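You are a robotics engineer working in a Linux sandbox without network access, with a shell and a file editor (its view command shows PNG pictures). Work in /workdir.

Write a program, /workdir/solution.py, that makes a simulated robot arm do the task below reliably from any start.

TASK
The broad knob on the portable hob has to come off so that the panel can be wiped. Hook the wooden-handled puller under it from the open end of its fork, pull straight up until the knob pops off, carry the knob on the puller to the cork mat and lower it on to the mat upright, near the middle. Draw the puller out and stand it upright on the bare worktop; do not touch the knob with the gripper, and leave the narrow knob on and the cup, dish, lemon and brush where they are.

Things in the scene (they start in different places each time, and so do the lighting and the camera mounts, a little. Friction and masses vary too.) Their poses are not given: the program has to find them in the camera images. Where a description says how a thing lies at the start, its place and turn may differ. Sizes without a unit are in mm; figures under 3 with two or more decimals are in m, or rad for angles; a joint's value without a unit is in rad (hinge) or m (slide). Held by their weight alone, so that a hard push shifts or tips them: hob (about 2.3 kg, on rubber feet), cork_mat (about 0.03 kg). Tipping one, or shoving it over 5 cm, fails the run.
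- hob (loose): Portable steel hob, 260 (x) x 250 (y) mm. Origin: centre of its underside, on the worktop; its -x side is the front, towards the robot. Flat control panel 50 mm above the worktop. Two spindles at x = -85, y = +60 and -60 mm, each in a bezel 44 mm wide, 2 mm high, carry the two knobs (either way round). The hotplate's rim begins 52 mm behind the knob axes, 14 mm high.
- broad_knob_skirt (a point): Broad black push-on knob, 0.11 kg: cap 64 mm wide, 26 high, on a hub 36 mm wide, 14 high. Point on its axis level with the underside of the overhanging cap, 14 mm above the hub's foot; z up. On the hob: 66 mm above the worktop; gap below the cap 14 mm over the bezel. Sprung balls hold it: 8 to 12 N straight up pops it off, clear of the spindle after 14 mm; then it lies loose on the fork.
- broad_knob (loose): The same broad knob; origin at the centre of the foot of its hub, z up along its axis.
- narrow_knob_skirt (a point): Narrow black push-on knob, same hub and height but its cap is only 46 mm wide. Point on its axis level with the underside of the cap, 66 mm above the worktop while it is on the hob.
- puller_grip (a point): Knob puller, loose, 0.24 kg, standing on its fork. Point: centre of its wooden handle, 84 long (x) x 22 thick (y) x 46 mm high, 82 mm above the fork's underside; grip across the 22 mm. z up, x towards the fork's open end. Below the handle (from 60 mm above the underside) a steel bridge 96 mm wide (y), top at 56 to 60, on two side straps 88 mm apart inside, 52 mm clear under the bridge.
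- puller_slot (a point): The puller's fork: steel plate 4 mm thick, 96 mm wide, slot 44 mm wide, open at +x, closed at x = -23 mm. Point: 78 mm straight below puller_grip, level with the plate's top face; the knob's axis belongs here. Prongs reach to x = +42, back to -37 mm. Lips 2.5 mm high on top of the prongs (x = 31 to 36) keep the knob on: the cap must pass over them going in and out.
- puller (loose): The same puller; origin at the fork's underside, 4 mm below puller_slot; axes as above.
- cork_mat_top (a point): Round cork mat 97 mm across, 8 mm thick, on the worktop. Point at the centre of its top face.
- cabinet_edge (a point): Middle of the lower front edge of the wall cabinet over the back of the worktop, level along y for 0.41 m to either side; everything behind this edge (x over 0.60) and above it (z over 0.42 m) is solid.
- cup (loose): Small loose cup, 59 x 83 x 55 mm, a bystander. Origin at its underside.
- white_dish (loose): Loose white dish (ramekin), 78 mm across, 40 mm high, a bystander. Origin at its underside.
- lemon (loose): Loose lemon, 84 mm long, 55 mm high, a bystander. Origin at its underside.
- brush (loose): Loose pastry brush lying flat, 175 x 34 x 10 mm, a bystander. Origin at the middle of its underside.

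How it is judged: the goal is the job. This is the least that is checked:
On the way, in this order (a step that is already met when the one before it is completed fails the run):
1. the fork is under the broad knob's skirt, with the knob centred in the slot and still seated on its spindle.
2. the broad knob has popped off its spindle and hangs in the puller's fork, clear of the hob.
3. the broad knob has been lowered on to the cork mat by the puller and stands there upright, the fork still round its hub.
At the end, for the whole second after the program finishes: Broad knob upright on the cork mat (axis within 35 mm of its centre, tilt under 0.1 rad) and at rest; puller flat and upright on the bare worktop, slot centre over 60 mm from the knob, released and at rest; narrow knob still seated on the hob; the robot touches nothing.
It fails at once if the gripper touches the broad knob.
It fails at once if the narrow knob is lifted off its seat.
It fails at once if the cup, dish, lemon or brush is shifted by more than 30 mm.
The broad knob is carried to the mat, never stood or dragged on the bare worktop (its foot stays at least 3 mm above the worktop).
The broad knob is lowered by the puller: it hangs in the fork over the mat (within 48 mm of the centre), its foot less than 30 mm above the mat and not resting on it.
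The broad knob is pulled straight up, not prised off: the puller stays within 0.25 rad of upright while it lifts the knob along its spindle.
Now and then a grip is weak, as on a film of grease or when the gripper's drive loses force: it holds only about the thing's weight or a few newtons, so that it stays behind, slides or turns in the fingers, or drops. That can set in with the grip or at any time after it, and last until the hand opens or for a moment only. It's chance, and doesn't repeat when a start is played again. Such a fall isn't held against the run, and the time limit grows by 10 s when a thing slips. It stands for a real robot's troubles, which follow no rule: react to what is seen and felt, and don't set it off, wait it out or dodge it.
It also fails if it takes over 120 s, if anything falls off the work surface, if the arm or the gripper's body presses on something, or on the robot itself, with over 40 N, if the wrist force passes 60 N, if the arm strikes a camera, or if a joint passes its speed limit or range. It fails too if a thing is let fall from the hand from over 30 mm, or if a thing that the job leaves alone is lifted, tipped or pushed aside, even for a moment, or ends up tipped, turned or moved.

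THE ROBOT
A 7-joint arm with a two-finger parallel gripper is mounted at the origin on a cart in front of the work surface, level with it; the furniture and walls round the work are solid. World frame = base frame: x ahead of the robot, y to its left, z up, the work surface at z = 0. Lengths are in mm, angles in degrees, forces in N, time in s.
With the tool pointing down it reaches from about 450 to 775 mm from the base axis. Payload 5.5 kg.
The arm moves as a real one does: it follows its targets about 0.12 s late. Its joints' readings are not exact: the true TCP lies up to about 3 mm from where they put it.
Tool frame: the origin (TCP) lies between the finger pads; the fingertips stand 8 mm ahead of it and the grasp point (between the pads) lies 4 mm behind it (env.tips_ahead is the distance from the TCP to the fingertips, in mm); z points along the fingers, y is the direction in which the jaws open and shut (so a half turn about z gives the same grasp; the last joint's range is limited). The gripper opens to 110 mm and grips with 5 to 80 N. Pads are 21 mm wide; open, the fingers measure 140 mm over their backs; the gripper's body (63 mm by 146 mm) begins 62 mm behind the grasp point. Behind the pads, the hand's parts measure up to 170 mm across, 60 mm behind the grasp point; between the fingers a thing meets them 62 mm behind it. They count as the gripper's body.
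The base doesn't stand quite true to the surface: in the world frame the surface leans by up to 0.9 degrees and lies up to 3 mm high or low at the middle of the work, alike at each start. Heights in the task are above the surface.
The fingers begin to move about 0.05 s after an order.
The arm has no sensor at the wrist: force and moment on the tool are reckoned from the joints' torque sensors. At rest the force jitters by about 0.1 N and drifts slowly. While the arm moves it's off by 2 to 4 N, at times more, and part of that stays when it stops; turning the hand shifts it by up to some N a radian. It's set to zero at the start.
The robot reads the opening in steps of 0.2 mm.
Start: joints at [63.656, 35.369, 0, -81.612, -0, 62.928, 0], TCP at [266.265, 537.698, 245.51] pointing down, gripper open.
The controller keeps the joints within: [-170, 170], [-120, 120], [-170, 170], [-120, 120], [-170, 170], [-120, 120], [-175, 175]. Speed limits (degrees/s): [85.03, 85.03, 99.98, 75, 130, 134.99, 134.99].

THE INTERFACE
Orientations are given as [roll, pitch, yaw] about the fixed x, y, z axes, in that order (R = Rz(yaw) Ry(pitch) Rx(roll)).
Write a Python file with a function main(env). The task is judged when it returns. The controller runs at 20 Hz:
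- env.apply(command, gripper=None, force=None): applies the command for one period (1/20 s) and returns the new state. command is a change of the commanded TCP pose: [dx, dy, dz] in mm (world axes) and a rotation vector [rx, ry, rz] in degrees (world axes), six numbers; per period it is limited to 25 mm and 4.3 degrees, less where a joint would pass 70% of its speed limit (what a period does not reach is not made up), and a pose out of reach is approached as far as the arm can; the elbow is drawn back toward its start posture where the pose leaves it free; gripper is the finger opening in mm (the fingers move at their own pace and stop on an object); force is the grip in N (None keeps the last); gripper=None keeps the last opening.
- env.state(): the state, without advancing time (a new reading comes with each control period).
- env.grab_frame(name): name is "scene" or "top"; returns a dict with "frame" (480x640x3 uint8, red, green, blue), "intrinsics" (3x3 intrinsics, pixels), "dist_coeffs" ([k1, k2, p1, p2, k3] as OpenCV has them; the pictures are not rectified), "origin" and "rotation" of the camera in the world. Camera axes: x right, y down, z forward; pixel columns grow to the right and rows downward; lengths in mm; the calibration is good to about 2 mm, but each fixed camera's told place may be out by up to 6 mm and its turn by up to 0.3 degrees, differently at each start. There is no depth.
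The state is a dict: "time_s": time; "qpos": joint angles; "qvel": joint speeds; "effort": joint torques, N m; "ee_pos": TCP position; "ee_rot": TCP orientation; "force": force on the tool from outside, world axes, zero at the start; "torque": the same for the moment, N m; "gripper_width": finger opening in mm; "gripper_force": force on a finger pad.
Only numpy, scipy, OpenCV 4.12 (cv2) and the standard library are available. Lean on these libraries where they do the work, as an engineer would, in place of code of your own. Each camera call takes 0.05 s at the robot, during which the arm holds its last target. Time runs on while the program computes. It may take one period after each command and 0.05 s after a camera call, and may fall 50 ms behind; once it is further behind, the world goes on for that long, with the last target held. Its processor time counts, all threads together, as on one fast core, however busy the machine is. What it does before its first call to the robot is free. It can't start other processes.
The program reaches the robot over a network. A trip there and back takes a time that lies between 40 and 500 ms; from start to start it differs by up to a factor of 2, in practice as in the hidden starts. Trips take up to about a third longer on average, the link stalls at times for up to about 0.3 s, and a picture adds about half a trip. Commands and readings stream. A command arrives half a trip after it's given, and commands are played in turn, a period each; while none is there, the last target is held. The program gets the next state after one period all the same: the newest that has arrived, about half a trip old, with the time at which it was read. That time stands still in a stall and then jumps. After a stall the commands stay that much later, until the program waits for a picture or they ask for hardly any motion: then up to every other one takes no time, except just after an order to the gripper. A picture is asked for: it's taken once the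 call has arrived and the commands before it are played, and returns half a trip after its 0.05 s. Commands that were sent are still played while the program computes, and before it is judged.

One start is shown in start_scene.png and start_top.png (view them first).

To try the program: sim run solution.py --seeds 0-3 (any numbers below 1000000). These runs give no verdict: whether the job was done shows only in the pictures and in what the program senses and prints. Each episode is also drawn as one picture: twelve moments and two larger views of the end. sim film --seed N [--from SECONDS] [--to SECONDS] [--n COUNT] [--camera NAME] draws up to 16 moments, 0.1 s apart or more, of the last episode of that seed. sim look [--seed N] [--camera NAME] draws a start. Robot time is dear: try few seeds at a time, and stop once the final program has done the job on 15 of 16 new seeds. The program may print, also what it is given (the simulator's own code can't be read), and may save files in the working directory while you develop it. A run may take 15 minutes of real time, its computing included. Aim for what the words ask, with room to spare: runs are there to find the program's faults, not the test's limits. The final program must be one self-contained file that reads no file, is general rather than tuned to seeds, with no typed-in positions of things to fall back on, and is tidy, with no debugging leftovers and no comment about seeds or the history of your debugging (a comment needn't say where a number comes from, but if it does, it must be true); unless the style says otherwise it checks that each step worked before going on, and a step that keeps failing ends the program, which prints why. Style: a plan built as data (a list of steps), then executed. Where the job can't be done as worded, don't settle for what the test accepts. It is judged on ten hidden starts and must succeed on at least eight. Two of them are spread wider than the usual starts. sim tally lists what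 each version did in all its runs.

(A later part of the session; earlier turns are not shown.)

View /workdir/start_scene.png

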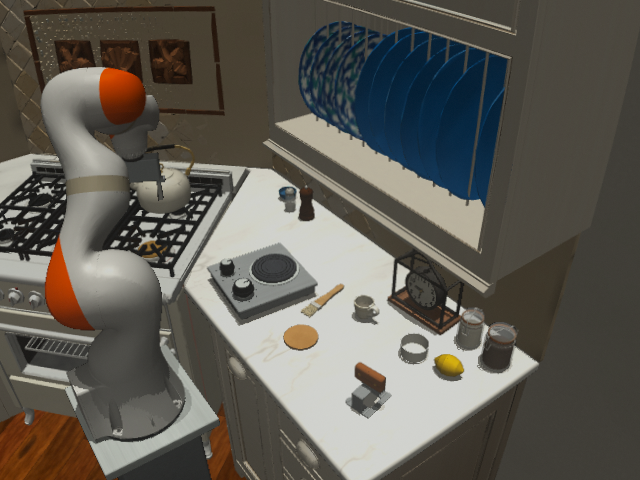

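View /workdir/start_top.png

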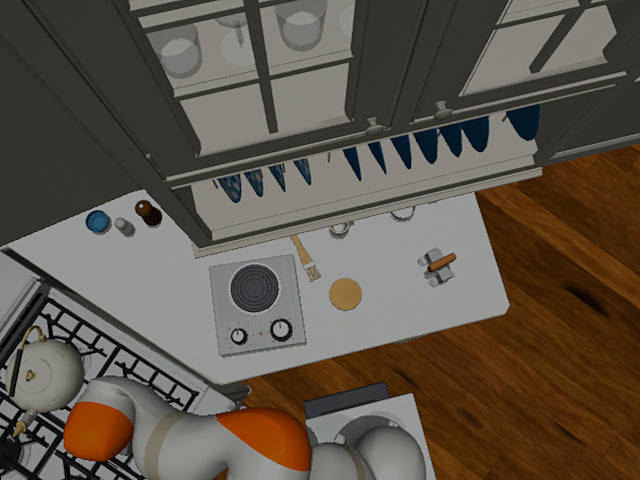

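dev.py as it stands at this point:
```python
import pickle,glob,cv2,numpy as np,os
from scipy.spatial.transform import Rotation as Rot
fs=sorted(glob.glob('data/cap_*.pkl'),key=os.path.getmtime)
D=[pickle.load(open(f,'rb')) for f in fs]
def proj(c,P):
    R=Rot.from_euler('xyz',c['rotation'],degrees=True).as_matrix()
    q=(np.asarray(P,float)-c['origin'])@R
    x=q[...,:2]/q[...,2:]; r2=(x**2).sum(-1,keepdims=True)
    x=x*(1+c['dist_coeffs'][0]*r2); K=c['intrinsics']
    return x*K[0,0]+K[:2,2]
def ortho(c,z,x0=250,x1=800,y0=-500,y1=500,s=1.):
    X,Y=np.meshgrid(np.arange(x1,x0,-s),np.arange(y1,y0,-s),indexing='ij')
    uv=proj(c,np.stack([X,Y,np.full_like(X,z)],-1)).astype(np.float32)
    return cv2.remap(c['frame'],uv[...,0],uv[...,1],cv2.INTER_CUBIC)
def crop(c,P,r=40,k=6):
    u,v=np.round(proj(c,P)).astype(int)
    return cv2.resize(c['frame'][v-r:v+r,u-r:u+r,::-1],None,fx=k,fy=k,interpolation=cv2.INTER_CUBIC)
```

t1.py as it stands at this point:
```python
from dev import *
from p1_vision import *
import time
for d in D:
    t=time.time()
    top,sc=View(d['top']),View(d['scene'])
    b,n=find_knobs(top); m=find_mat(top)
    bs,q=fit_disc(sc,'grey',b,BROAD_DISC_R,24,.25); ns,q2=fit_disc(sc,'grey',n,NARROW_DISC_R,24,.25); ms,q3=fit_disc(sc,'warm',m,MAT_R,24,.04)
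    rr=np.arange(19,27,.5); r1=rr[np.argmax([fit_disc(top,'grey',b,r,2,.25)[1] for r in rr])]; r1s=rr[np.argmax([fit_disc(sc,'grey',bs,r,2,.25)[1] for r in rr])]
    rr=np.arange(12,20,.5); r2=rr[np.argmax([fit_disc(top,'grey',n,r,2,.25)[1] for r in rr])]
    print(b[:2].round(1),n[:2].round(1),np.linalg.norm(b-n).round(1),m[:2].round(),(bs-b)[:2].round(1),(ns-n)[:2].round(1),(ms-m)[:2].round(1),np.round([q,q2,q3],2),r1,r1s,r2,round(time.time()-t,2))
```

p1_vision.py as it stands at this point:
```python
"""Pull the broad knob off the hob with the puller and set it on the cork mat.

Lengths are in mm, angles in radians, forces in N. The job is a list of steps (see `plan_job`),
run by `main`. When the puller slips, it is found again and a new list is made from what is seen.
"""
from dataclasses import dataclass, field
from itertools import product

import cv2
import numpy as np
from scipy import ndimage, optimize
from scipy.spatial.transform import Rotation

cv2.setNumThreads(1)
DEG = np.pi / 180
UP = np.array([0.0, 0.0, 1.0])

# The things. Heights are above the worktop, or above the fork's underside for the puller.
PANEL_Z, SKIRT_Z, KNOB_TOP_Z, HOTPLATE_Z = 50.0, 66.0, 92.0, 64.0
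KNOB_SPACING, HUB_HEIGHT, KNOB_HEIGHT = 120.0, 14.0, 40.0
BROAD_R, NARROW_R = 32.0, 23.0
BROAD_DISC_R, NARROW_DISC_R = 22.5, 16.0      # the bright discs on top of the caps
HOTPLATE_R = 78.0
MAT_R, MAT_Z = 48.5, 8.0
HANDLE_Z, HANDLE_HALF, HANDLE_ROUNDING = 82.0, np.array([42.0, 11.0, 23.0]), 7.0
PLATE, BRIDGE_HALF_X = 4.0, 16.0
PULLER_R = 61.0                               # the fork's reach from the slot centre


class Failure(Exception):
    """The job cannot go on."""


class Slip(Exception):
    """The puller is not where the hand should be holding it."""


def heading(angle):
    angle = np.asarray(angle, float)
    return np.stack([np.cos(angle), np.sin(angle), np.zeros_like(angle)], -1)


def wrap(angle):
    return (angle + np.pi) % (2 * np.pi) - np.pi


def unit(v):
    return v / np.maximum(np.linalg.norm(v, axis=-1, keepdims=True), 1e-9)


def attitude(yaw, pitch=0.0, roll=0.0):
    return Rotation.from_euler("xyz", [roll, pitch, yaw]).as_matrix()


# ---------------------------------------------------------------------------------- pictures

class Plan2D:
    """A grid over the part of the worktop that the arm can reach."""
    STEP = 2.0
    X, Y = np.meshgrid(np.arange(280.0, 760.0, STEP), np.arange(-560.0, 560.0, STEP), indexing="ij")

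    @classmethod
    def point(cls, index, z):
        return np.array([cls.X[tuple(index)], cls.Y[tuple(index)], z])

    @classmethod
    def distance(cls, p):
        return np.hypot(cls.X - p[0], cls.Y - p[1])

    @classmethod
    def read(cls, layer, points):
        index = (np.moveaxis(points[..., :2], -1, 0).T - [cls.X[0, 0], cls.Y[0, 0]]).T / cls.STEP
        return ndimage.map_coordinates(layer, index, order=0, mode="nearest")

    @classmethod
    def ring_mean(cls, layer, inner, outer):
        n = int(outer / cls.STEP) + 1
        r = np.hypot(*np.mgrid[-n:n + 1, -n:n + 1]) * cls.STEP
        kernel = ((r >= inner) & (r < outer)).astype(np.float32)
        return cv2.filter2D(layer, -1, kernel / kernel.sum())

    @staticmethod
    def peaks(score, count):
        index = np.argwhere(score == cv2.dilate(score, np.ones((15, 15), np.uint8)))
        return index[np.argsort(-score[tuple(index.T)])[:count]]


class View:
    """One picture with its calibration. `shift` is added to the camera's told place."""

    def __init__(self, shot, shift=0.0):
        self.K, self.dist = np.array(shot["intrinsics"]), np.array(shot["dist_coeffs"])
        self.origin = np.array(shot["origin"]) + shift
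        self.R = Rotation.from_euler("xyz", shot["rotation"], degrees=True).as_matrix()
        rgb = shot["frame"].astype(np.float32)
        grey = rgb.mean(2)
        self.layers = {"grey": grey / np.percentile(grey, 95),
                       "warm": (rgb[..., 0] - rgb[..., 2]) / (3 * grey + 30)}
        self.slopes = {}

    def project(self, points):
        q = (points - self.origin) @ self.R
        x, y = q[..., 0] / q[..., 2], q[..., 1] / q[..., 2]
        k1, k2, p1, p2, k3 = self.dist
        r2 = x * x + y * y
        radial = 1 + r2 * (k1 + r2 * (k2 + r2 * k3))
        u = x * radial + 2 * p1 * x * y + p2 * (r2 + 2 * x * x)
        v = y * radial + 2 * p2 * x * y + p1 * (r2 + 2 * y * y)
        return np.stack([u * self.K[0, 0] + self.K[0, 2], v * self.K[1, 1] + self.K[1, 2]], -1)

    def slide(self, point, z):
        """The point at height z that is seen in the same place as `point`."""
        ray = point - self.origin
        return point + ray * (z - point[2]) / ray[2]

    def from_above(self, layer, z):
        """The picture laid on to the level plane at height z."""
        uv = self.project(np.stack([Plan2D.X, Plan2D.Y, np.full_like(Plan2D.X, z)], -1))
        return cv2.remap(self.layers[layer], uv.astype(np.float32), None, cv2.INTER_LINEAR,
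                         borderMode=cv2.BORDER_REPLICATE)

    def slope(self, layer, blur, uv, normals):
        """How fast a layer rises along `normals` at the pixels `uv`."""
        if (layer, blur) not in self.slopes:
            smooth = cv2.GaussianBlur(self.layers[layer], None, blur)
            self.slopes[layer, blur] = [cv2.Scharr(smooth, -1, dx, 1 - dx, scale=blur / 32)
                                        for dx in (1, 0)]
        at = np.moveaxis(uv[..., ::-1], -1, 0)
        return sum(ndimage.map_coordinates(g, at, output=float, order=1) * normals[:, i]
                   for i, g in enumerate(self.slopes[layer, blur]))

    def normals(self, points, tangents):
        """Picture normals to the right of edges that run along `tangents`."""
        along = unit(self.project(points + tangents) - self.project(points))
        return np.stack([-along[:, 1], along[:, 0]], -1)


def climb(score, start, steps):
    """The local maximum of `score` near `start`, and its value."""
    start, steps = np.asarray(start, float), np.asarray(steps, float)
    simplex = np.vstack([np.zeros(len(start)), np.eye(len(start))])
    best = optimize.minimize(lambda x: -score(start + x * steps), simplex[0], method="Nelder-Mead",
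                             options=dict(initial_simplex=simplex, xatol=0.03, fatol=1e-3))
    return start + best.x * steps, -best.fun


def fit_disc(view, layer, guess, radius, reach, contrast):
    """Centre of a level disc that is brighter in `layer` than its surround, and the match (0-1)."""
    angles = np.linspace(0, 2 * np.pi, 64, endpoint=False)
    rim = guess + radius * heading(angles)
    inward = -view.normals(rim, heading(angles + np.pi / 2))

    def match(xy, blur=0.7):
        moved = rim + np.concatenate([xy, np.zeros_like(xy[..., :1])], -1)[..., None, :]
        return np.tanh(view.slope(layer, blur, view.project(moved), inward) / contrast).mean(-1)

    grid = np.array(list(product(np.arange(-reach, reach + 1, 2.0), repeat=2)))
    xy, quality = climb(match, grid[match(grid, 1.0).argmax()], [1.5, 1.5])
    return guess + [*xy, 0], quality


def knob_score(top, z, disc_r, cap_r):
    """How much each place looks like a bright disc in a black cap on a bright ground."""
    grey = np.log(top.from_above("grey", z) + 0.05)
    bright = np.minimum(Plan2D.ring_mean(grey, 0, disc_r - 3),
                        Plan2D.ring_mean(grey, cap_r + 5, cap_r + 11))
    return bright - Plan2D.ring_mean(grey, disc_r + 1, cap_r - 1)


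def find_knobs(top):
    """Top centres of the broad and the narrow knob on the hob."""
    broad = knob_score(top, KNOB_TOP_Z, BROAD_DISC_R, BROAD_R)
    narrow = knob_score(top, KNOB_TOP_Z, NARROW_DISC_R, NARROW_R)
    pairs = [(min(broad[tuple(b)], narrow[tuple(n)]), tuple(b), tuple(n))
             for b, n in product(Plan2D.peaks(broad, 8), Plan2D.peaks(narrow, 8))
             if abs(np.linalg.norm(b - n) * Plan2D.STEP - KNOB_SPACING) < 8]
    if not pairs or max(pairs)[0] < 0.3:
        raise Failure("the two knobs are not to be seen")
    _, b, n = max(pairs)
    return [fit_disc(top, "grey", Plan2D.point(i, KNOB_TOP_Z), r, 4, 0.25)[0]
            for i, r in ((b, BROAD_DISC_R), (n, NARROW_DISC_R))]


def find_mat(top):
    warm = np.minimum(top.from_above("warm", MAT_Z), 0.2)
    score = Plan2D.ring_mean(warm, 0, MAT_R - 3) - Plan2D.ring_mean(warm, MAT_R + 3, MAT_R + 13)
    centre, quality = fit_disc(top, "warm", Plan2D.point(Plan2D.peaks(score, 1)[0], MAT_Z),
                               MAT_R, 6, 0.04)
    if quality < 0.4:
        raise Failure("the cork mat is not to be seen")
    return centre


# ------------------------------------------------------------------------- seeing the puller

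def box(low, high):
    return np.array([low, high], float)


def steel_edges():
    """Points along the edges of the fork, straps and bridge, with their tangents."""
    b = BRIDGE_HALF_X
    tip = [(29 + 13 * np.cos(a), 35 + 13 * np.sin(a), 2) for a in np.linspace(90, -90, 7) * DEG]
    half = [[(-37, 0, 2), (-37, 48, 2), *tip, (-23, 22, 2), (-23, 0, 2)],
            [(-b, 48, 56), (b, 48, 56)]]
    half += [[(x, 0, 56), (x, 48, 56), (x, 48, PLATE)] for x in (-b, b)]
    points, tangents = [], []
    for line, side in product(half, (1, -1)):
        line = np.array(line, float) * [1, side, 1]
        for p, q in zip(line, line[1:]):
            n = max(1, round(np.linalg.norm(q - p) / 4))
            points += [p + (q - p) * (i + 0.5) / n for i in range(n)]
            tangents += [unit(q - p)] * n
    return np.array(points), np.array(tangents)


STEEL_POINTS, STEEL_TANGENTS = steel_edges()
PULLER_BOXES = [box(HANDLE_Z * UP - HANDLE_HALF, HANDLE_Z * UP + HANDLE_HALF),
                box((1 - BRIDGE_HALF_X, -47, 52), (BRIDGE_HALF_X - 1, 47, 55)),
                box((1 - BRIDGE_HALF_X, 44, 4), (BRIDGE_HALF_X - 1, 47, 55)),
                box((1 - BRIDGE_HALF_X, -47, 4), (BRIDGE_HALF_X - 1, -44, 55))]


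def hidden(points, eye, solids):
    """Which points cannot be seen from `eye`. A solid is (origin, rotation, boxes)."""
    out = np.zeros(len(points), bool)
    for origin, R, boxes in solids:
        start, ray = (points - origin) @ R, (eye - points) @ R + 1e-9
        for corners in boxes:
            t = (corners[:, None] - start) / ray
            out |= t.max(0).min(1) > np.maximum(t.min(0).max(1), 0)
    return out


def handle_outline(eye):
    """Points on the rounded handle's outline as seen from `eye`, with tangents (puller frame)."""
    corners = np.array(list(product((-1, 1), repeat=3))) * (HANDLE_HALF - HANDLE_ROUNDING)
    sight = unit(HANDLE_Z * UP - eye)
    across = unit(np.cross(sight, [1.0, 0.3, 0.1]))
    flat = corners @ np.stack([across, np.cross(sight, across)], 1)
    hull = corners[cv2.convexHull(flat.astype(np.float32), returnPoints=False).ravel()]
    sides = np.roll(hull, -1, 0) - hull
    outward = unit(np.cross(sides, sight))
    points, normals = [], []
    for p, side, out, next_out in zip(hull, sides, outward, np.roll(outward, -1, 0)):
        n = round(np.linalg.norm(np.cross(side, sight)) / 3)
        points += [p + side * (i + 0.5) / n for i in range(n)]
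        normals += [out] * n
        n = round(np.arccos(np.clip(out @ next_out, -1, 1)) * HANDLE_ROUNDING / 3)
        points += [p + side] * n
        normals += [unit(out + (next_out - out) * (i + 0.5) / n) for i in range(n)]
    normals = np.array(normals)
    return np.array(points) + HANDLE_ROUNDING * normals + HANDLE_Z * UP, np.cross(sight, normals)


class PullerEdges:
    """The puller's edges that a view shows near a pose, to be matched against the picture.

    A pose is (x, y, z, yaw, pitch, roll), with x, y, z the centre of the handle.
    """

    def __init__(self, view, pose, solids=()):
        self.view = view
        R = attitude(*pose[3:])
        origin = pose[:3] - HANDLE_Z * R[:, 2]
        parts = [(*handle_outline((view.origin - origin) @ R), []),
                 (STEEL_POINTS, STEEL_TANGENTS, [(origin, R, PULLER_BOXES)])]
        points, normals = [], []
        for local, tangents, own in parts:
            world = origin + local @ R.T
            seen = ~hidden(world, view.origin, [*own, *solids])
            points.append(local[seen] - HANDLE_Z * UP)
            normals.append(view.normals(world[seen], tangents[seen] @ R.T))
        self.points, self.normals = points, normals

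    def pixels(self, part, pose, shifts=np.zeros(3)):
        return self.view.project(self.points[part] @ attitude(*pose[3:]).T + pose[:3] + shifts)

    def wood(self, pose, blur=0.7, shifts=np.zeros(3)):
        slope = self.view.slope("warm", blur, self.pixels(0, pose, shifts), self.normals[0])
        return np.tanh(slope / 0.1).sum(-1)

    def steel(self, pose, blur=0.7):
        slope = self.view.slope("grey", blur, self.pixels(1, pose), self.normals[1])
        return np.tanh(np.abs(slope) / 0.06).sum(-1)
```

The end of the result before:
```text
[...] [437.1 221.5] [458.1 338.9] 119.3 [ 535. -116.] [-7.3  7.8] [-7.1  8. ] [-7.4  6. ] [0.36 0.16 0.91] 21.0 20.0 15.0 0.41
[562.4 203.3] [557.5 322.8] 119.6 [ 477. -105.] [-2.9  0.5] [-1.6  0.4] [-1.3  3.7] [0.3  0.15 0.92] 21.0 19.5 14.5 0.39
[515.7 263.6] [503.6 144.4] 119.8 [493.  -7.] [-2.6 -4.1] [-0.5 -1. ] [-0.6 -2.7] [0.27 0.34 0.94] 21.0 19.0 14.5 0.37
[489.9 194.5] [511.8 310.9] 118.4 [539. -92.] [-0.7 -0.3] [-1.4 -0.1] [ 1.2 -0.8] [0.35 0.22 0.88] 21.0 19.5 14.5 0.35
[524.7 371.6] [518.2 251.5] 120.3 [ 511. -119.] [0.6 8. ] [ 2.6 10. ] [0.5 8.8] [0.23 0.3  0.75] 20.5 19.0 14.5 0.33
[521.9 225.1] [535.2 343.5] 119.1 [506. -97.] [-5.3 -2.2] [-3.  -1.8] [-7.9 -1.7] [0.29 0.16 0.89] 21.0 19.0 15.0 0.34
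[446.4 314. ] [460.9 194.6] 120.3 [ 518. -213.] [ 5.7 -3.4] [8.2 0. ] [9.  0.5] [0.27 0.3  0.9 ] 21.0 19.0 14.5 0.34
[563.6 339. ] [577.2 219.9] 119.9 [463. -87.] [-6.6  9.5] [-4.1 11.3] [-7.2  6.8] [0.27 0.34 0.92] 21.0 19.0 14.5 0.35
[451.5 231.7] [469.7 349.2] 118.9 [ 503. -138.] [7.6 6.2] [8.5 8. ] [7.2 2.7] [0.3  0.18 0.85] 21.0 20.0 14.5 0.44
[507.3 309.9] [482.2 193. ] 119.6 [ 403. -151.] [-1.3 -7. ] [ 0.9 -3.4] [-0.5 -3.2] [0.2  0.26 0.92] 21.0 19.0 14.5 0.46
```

```bash
cd /workdir; cat >> dev.py <<'E'
def overlay(frame,view,P,pts,r=20,k=12,cols=((0,0,255),(0,255,0),(255,0,0),(255,0,255))):
    u,v=np.round(view.project(np.array(P,float))).astype(int)
    im=cv2.resize(frame[v-r:v+r,u-r:u+r,::-1],None,fx=k,fy=k,interpolation=cv2.INTER_CUBIC)
    for q,c in zip(pts,cols):
        for p in q: cv2.circle(im,tuple(int(a) for a in (p-[u-r,v-r]+.5)*k),1,c,-1)
    return im
def sheet(ims,n,name='a'):
    ims=list(ims)+[ims[0]*0]*(-len(ims)%n)
    cv2.imwrite(f'pics/{name}.png',np.vstack([np.hstack(ims[i:i+n]) for i in range(0,len(ims),n)]))
E
cat > t1.py <<'E'
from dev import *
from p1_vision import *
ims=[];a=np.linspace(0,6.28,40)
for d in D[:8]:
    top,sc=View(d['top']),View(d['scene'])
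    b,n=find_knobs(top)
    for v,nm in((top,'top'),(sc,'scene')):
        bs,q=fit_disc(v,'grey',b,20.5,24,.25)
        ims.append(overlay(d[nm]['frame'],v,bs-10*UP,[v.project(bs+20.5*heading(a)),v.project(bs+32*heading(a)-26*UP)],16,12))
sheet(ims,4)
E
python3 t1.py
```

View /workdir/pics/a.png

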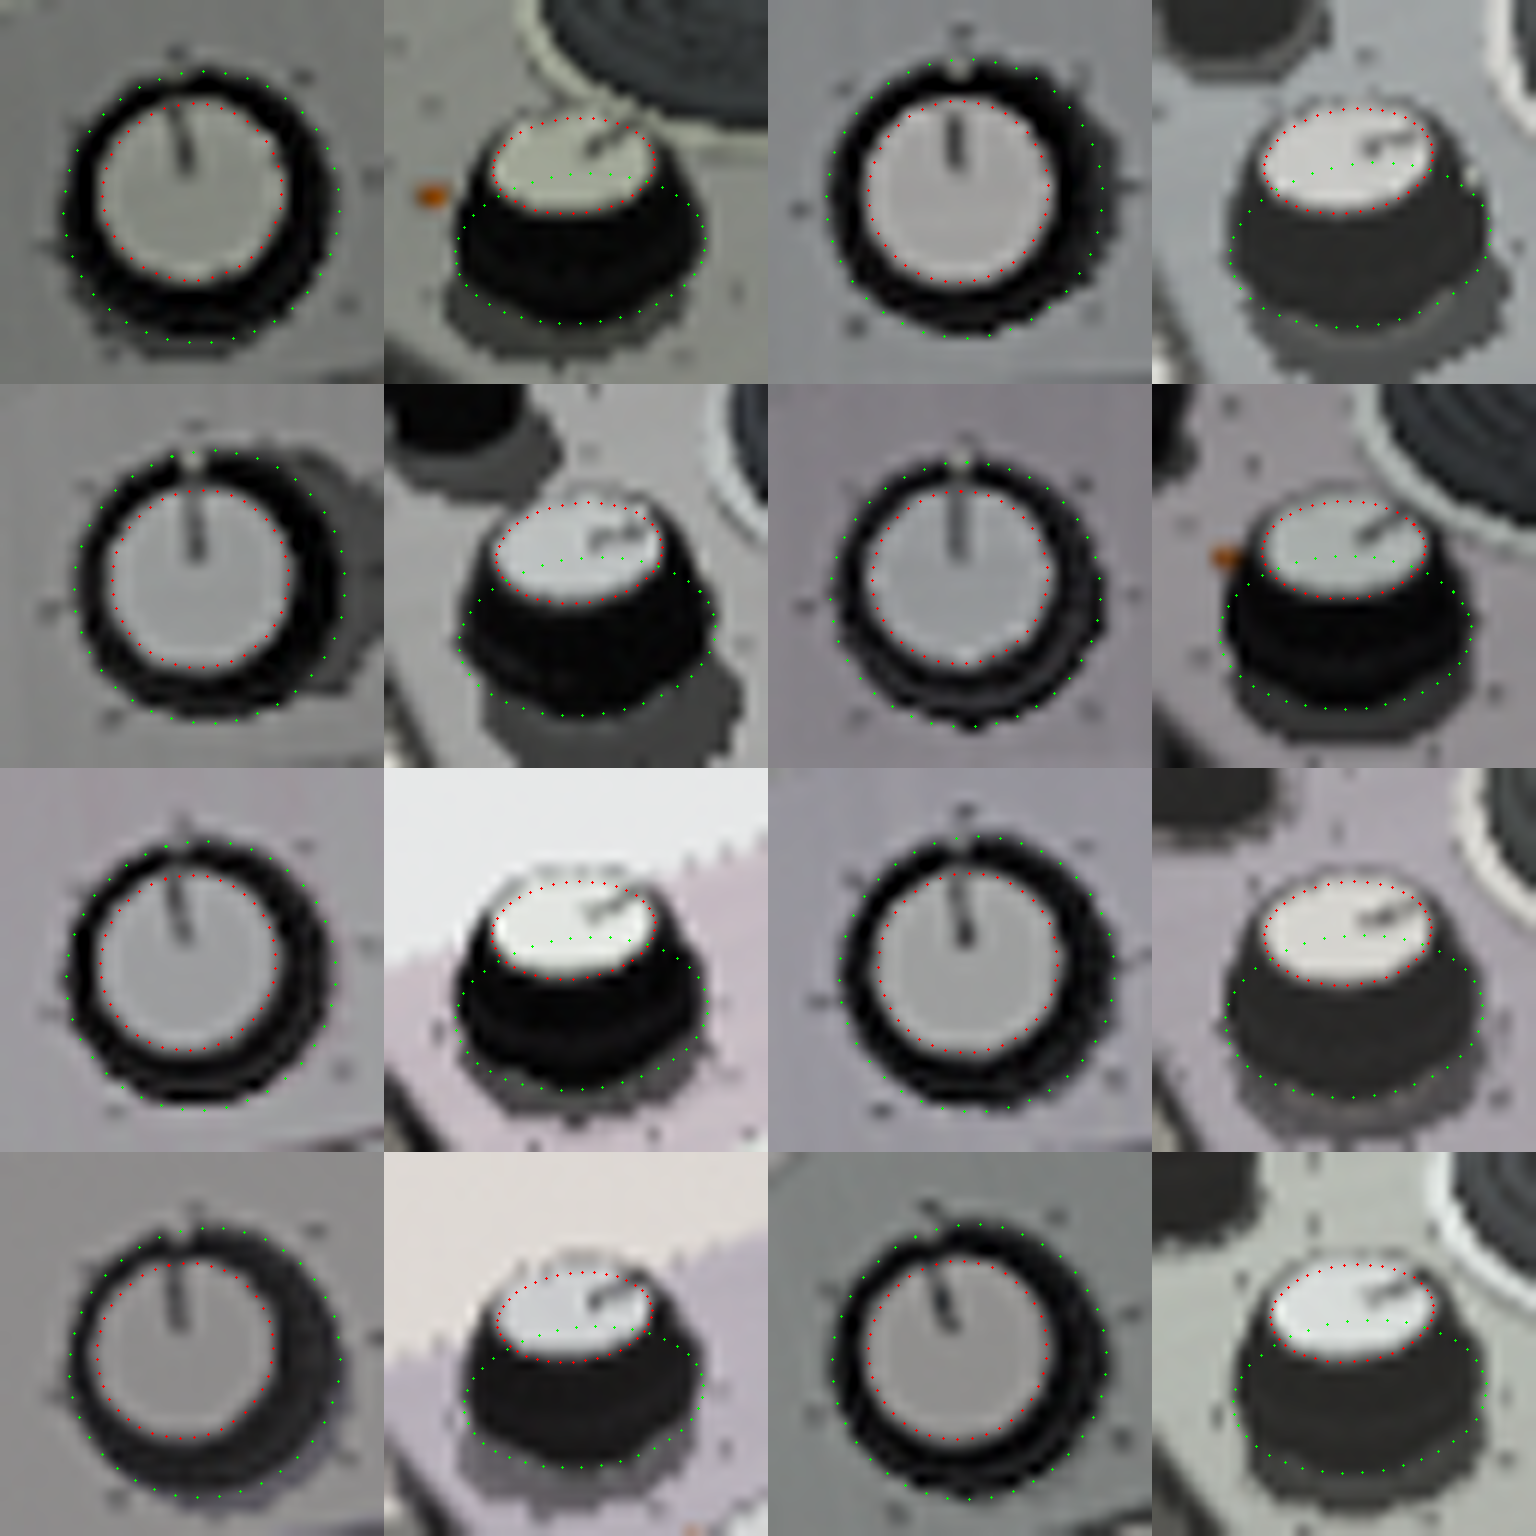

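```bash
cd /workdir; python3 - <<'E'
s=open('p1_vision.py').read()
s=s.replace("22.5, 16.0 ","21.0, 15.0 ")
a=s.index("def fit_disc"); b=s.index("def knob_score")
s=s[:a]+'''def fit_circles(view, layer, guess, circles, reach, contrast):
    """Move `guess` sideways until level circles round it lie on edges; also gives the match (0-1).

    A circle is (radius, height over `guess`, sign of the inside's contrast, half-angle of the arc
    facing the camera).
    """
    facing = np.arctan2(*(view.origin - guess)[1::-1])
    points, normals = [], []
    for radius, height, sign, arc in circles:
        angles = facing + np.linspace(-arc, arc, 48, endpoint=False) + arc / 48
        points.append(guess + radius * heading(angles) + height * UP)
        normals.append(-sign * view.normals(points[-1], heading(angles + np.pi / 2)))
    points, normals = np.vstack(points), np.vstack(normals)

    def match(xy, blur=0.7):
        moved = points + (xy @ np.eye(2, 3))[..., None, :]
        return np.tanh(view.slope(layer, blur, view.project(moved), normals) / contrast).mean(-1)

    grid = np.array(list(product(np.arange(-reach, reach + 1, 2.0), repeat=2)))
    xy, quality = climb(match, grid[match(grid, 1.0).argmax()], [1.5, 1.5])
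    return guess + [*xy, 0], quality


def fit_knob(view, guess, reach, disc_r=BROAD_DISC_R, cap_r=BROAD_R):
    """Top centre of a knob, from its bright disc and the lower edge of its cap."""
    steep = unit(view.origin - guess)[2] > 0.9
    arc = np.pi if steep else 110 * DEG
    circles = [(disc_r, 0, 1, arc), (cap_r, SKIRT_Z - KNOB_TOP_Z, -1, arc)]
    return fit_circles(view, "grey", guess, circles, reach, 0.25)


def fit_mat(view, guess, reach):
    return fit_circles(view, "warm", guess, [(MAT_R, 0, 1, np.pi)], reach, 0.04)


'''+s[b:]
s=s.replace('''    return [fit_disc(top, "grey", Plan2D.point(i, KNOB_TOP_Z), r, 4, 0.25)[0]
            for i, r in ((b, BROAD_DISC_R), (n, NARROW_DISC_R))]''','''    return (fit_knob(top, Plan2D.point(b, KNOB_TOP_Z), 4)[0],
            fit_knob(top, Plan2D.point(n, KNOB_TOP_Z), 4, NARROW_DISC_R, NARROW_R)[0])''')
s=s.replace('''fit_disc(top, "warm", Plan2D.point(Plan2D.peaks(score, 1)[0], MAT_Z),
                               MAT_R, 6, 0.04)''','''fit_mat(top, Plan2D.point(Plan2D.peaks(score, 1)[0], MAT_Z), 6)''')
s+='''

def handle_candidates(top, scene, floor):
    """Likely (centre, yaw) of the handle of a puller that stands at height `floor`."""
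    z = floor + HANDLE_Z
    warm = np.minimum(top.from_above("warm", z), 0.4)
    u, v = np.mgrid[-30:31, -30:31] * Plan2D.STEP
    yaws, scores = np.arange(0, 180, 15) * DEG, []
    for yaw in yaws:
        along = np.abs(u * np.cos(yaw) + v * np.sin(yaw))
        across = np.abs(v * np.cos(yaw) - u * np.sin(yaw))
        inside = (along < 40) & (across < 12)
        around = (along < 56) & (across < 32) & ((along > 46) | (across > 20))
        kernel = inside / inside.sum() - around / around.sum()
        scores.append(cv2.filter2D(warm, -1, kernel.astype(np.float32)))
    agreed = np.clip(Plan2D.ring_mean(scene.from_above("warm", z), 0, 20), 0, 0.3)
    return [(Plan2D.point(i, z), yaws[np.argmax(scores, 0)[tuple(i)]])
            for i in Plan2D.peaks(np.max(scores, 0) * agreed, 2)]


def fit_handle(view, pose, reach, solids=()):
    """Shift a pose across the line of sight until the handle's outline fits; gives the match too."""
    sight = unit(pose[:3] - view.origin)
    across = unit(np.cross(sight, [1.0, 0.0, 0.0]))
    axes = np.array([across, np.cross(sight, across)])
    edges = PullerEdges(view, pose, solids)
    grid = np.array(list(product(np.arange(-reach, reach + 1, 2.0), repeat=2)))
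    start = grid[edges.wood(pose, 1.0, (grid @ axes)[:, None]).argmax()]
    shift, score = climb(lambda s: edges.wood(pose, shifts=s @ axes), start, [1.5, 1.5])
    return np.r_[pose[:3] + shift @ axes, pose[3:]], score / max(len(edges.points[0]), 1)


def fit_standing(views, centre, yaw):
    """Pose of an upright puller near a guess, its handle's match (0-1), and the open end's lead."""
    poses, matches, lead = [], [], 0.0
    for view in views:
        pose = np.r_[centre, yaw, 0, 0]
        for reach in (16, 2):
            pose, _ = fit_handle(view, pose, reach)
            pose[:3] = view.slide(pose[:3], centre[2])
            edges = PullerEdges(view, pose)
            pose[[0, 1, 3]], score = climb(lambda p: edges.wood(np.r_[p[:2], pose[2], p[2], 0, 0]),
                                           pose[[0, 1, 3]], [2, 2, 4 * DEG])
        yaw = pose[3]
        poses.append(pose)
        matches.append(score / len(edges.points[0]))
        for sign, turn in ((1, 0), (-1, np.pi)):
            turned = pose + [0, 0, 0, turn, 0, 0]
            edges = PullerEdges(view, turned)
            _, score = climb(lambda d: edges.steel(turned + [*d[:2], 0, d[2], 0, 0])
                             + edges.wood(turned + [*d[:2], 0, d[2], 0, 0]), np.zeros(3), [1, 1, DEG])
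            lead += sign * score / (len(edges.points[0]) + len(edges.points[1]))
            if DBG: print('   ',sign,round(score,1),len(edges.points[1]),_.round(2))
    pose = np.mean(poses, 0)
    pose[3] = wrap(pose[3] + (np.pi if lead < 0 else 0))
    return pose, min(matches), abs(lead), poses
DBG=0
'''
open('p1_vision.py','w').write(s)
E
cat > t1.py <<'E'
from dev import *
from p1_vision import *
import time
ims=[]
for d in D:
    t=time.time()
    top,sc=View(d['top']),View(d['scene'])
    b,n=find_knobs(top);bs,q=fit_knob(sc,b,24);ns,q2=fit_knob(sc,n,24,15,23)
    r=[fit_standing([top,sc],*c) for c in handle_candidates(top,sc,0)]
    print((bs-b)[:2].round(1),(ns-n)[:2].round(1),round(q,2),[(x[0][:2].round().tolist(),round(x[0][3]/DEG),round(float(x[1]),2),round(float(x[2]),3)) for x in r],((r[0][3][1]-r[0][3][0])/[1,1,1,DEG,1,1])[[0,1,3]].round(1),round(time.time()-t,2))
    for v,nm,p in zip((top,sc),('top','scene'),r[0][3]):
        p=p.copy(); p[3]+=np.pi*(abs(wrap(p[3]-r[0][0][3]))>1); e=PullerEdges(v,p)
        ims.append(overlay(d[nm]['frame'],v,p[:3]-35*UP,[e.pixels(0,p),e.pixels(1,p)],32,7))
sheet(ims[:12],4);sheet(ims[12:],4,'b')
E
python3 t1.py
```

View /workdir/pics/a.png

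```text
[ 7.9 -5.2] [ 7.2 -6.8] 0.45 [([457.0, -263.0], -6, 0.67, 0.042), ([432.0, -123.0], 177, 0.14, 0.009)] [ 9.3 -3.2  1.7] 1.31
[-0.5  8.6] [-0.8  7.1] 0.43 [([454.0, -225.0], -61, 0.31, 0.102), ([490.0, -123.0], -29, 0.13, 0.007)] [ 1.1  8.2 -1. ] 1.06
[-7.   7.7] [-7.6  6.2] 0.48 [([534.0, -273.0], 11, 0.65, 0.069), ([603.0, -397.0], 167, 0.26, 0.015)] [-5.  11.4  0.9] 1.01
[-2.1  2.2] [-3.3 -1.1] 0.44 [([483.0, -332.0], -133, 0.62, 0.093), ([451.0, -140.0], -30, 0.13, 0.052)] [ 1.5 10.3  0.9] 1.14
[-3.  -3.1] [-1.7 -2.7] 0.51 [([480.0, -242.0], 9, 0.64, 0.033), ([602.0, -353.0], 136, 0.25, 0.03)] [3.7 3.4 1.8] 1.07
[-0.6  1.1] [-2.8 -0.5] 0.45 [([630.0, -386.0], -66, 0.31, 0.01), ([477.0, -382.0], -71, 0.52, 0.105)] [-11.7 -16.6  16.5] 1.12
[1.2 8. ] [1.9 9.6] 0.47 [([466.0, -251.0], -40, 0.41, 0.087), ([487.0, -149.0], -21, 0.11, 0.043)] [ 4.  13.4  0.5] 1.02
[-5.3 -1.1] [-5.5 -3.6] 0.4 [([536.0, -275.0], -101, 0.42, 0.042), ([663.0, -407.0], -86, 0.16, 0.034)] [-6.1  3.2 -2.4] 0.87
[ 6.6 -2.2] [ 7.6 -0.4] 0.44 [([649.0, -405.0], -92, 0.3, 0.004), ([397.0, -351.0], -14, 0.46, 0.061)] [ -1.4 -31.4  -2.1] 1.12
[-6.  10.6] [-5.7 10.6] 0.51 [([447.0, -281.0], -150, 0.66, 0.029), ([633.0, -353.0], -77, 0.3, 0.203)] [-3.7 11.1  1.6] 1.89
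[7.3 6. ] [6.9 4.9] 0.39 [([507.0, -329.0], 11, 0.55, 0.069), ([482.0, -168.0], 168, 0.12, 0.002)] [9.9 6.7 0.9] 1.66
[-1.5 -5.2] [-0.6 -4.8] 0.49 [([477.0, -266.0], 98, 0.65, 0.03), ([603.0, -381.0], 89, 0.34, 0.0)] [ 2.4  2.1 -1.8] 1.45
```

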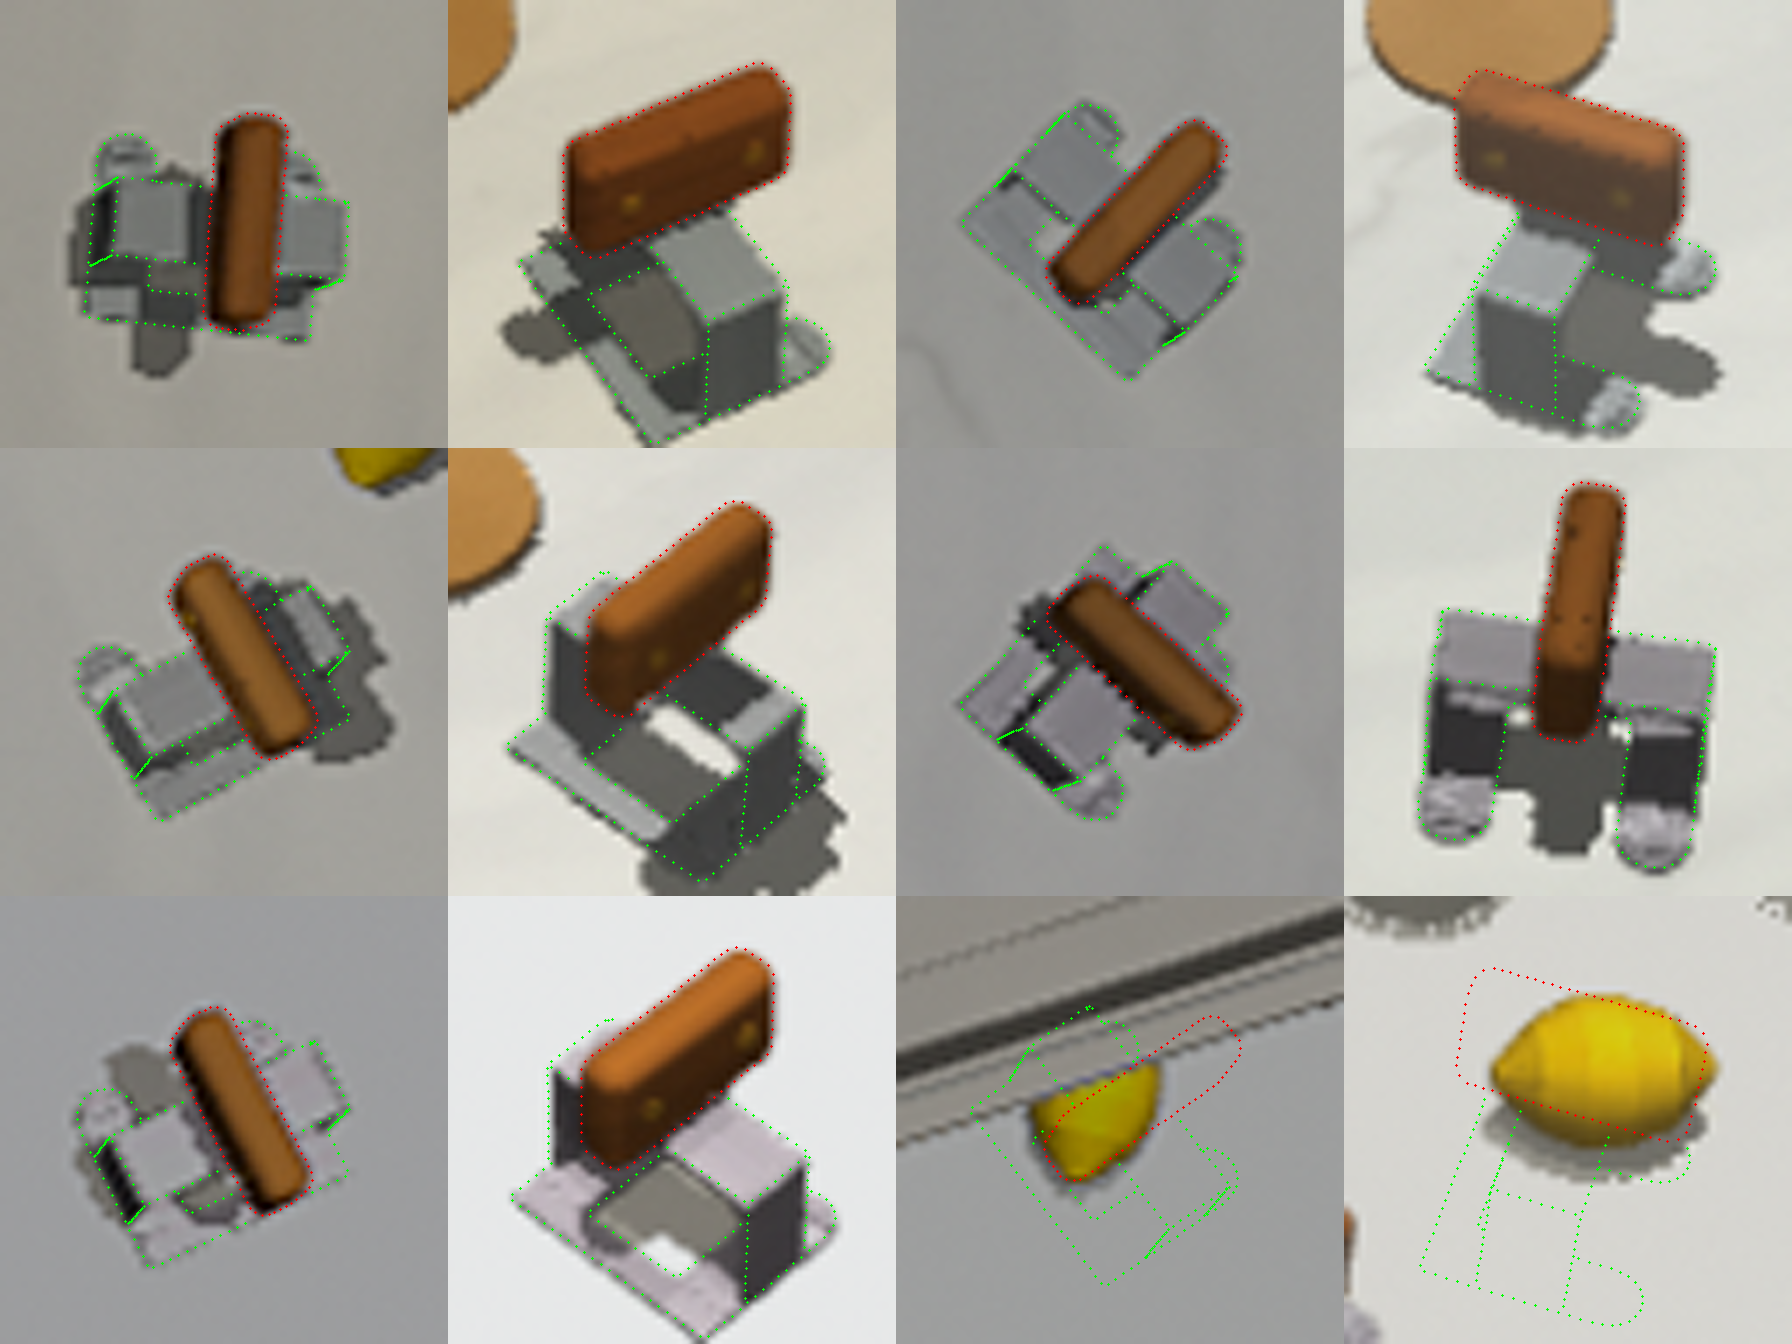

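View /workdir/pics/b.png

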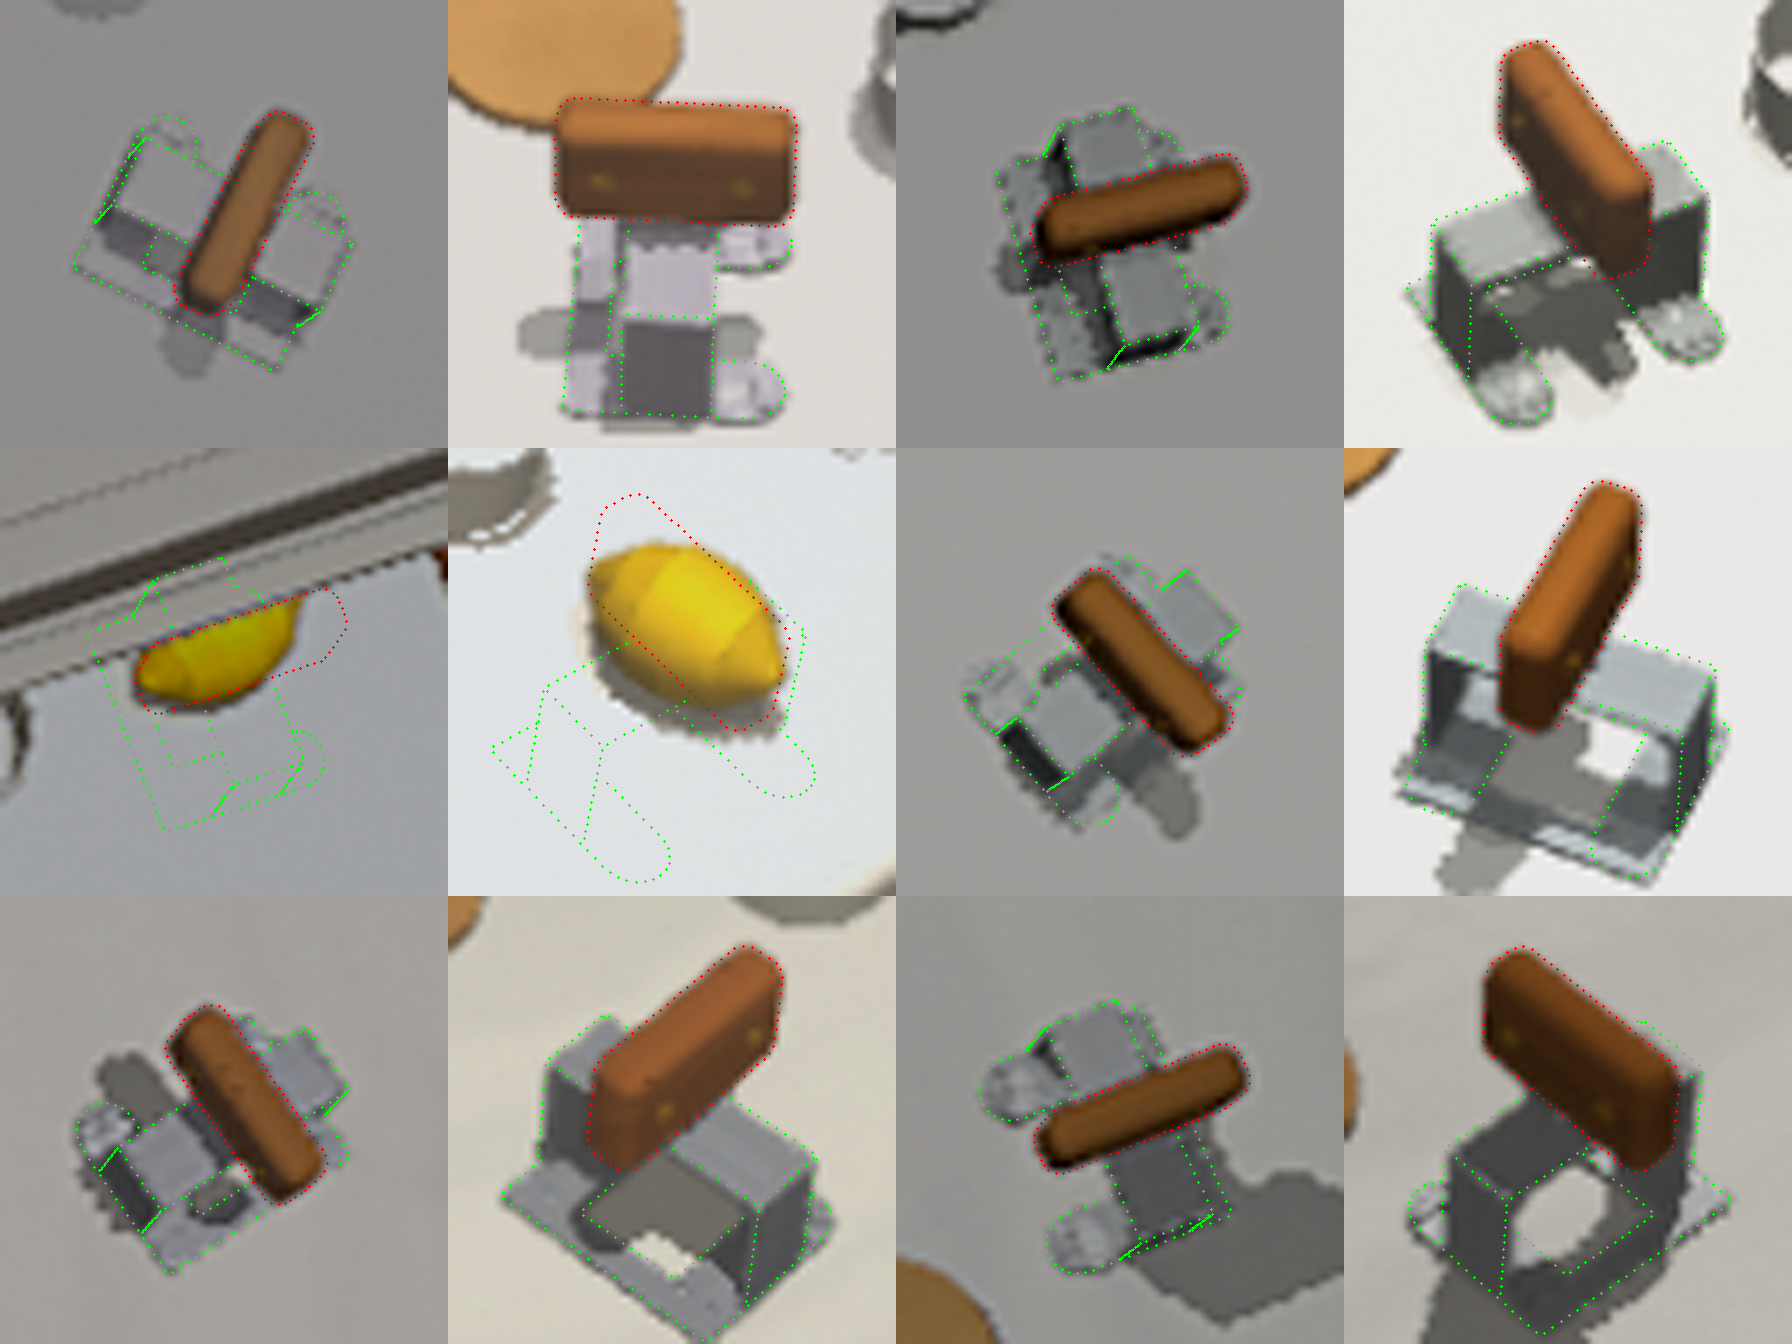

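```bash
cd /workdir; python3 - <<'E'
s=open('p1_vision.py').read()
s=s.replace('''        self.layers = {"grey": grey / np.percentile(grey, 95),
                       "warm": (rgb[..., 0] - rgb[..., 2]) / (3 * grey + 30)}''','''        red, green, blue = cv2.split(rgb)
        self.layers = {"grey": grey / np.percentile(grey[::4, ::4], 95),
                       "warm": np.minimum(red - blue, 2 * (red - green)) / (3 * grey + 30)}''')
s=s.replace('''    def slope(self, layer, blur, uv, normals):
        """How fast a layer rises along `normals` at the pixels `uv`."""''','''    def gradient(self, layer, blur, uv):''')
s=s.replace('''        return sum(ndimage.map_coordinates(g, at, output=float, order=1) * normals[:, i]
                   for i, g in enumerate(self.slopes[layer, blur]))
''','''        return np.stack([ndimage.map_coordinates(g, at, output=float, order=1)
                         for g in self.slopes[layer, blur]], -1)

    def slope(self, layer, blur, uv, normals):
        """How fast a layer rises along `normals` at the pixels `uv`."""
        return (self.gradient(layer, blur, uv) * normals).sum(-1)
''')
s=s.replace('''        slope = self.view.slope("grey", blur, self.pixels(1, pose), self.normals[1])
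        return np.tanh(np.abs(slope) / 0.06).sum(-1)''','''        """Counts the steel edges' points where the picture has an edge that runs the same way."""
        gradient = self.view.gradient("grey", blur, self.pixels(1, pose))
        across, total = (gradient * self.normals[1]).sum(-1) ** 2, (gradient ** 2).sum(-1)
        return ((across / (total + 1e-12)) ** PW - OFF) @ (total / (total + CC ** 2))''')
s+="PW,OFF,CC=4,.27,.02\n"
open('p1_vision.py','w').write(s)
E
cat > t2.py <<'E'
from dev import *
import p1_vision as V
from p1_vision import *
truth=[-6,-61,11,-133,9,-71,-40,-101,-14,30,11,98]
S=[]
for d,y in zip(D,truth):
    top,sc=View(d['top']),View(d['scene'])
    r=[fit_standing([top,sc],*c) for c in handle_candidates(top,sc,0)]
    print([round(float(x[1]),2) for x in r],round(r[0][0][3]/DEG),y)
    ps=max(r,key=lambda x:x[1])[3]
    for p in ps: p[3]+=np.pi*(abs(wrap(p[3]-y*DEG))>1)
    S.append(list(zip((top,sc),ps)))
for V.PW,V.OFF in((1,.5),(2,.375),(4,.27),(4,.4),(8,.2)):
  for V.CC in(.01,.025):
   for bl in (.5,.8):
    L=[]
    for s in S:
        l=[]
        for v,p in s:
            sc=[]
            for t in(0,np.pi):
                q=p+[0,0,0,t,0,0]; e=PullerEdges(v,q)
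                sc.append(climb(lambda d:e.steel(q+[*d[:2],0,d[2],0,0],bl)+e.wood(q+[*d[:2],0,d[2],0,0]),np.zeros(3),[1,1,DEG])[1])
            l.append(sc[0]-sc[1])
        L.append(l)
    L=np.array(L);T=L.sum(1);print(V.PW,V.OFF,V.CC,bl,T.round().astype(int),(T.mean()/T.std()).round(2),L.min(0).round())
E
python3 t2.py
```

```text
[0.69, 0.12] -6 -6
[0.34, 0.12] -61 -61
[0.66, 0.12] 11 11
[0.63, 0.12] -133 -133
[0.63, 0.11] 9 9
[0.52, 0.09] -71 -71
[0.42, 0.1] -40 -40
[0.44, 0.12] -101 -101
[0.46, 0.13] -14 -14
[0.66, 0.12] 30 30
[0.56, 0.1] 11 11
[0.65, 0.12] 98 98
1 0.5 0.01 0.5 [19 30 19 24 15 31 27 14 16  7 21 16] 2.92 [2. 3.]
1 0.5 0.01 0.8 [16 29 18 22 14 31 27 16 14  7 20 16] 2.89 [4. 2.]
1 0.5 0.025 0.5 [17 24 17 22 12 23 19 12 13  3 18 10] 2.68 [2. 1.]
1 0.5 0.025 0.8 [15 25 17 21 12 25 21 14 13  3 19 13] 2.77 [ 3. -0.]
2 0.375 0.01 0.5 [22 37 24 28 16 37 31 18 18 11 27 18] 3.0 [1. 5.]
2 0.375 0.01 0.8 [18 36 23 26 19 38 29 21 17 10 25 20] 3.13 [5. 3.]
2 0.375 0.025 0.5 [20 30 22 25 15 28 22 16 16  5 22 12] 2.87 [1. 2.]
2 0.375 0.025 0.8 [17 31 21 25 15 31 23 17 16  6 23 17] 3.01 [3. 0.]
4 0.27 0.01 0.5 [24 41 29 29 23 40 32 21 18 16 30 18] 3.41 [4. 7.]
4 0.27 0.01 0.8 [21 39 25 27 20 41 30 23 19 13 29 25] 3.38 [4. 4.]
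4 0.27 0.025 0.5 [22 33 25 25 17 30 23 19 16  7 25 11] 2.96 [1. 3.]
4 0.27 0.025 0.8 [19 35 24 26 17 33 23 20 18  8 27 19] 3.26 [2. 1.]
4 0.4 0.01 0.5 [21 38 25 28 21 37 21 20 15 15 28 19] 3.28 [3. 6.]
4 0.4 0.01 0.8 [18 38 22 27 19 39 26 22 17 12 27 23] 3.24 [5. 3.]
4 0.4 0.025 0.5 [19 31 21 24 15 27 20 17 14  7 22 10] 2.88 [1. 3.]
4 0.4 0.025 0.8 [17 33 21 25 15 31 20 19 16  9 24 18] 3.18 [2. 2.]
8 0.2 0.01 0.5 [25 40 29 27 24 37 24 20 18 17 30 22] 3.84 [4. 7.]
8 0.2 0.01 0.8 [22 39 26 26 24 39 28 22 20 12 30 24] 3.56 [5. 3.]
8 0.2 0.025 0.5 [23 33 25 24 18 28 20 18 15  9 27 14] 3.28 [1. 3.]
8 0.2 0.025 0.8 [20 35 24 24 18 31 21 22 18  9 28 19] 3.38 [2. 1.]
```

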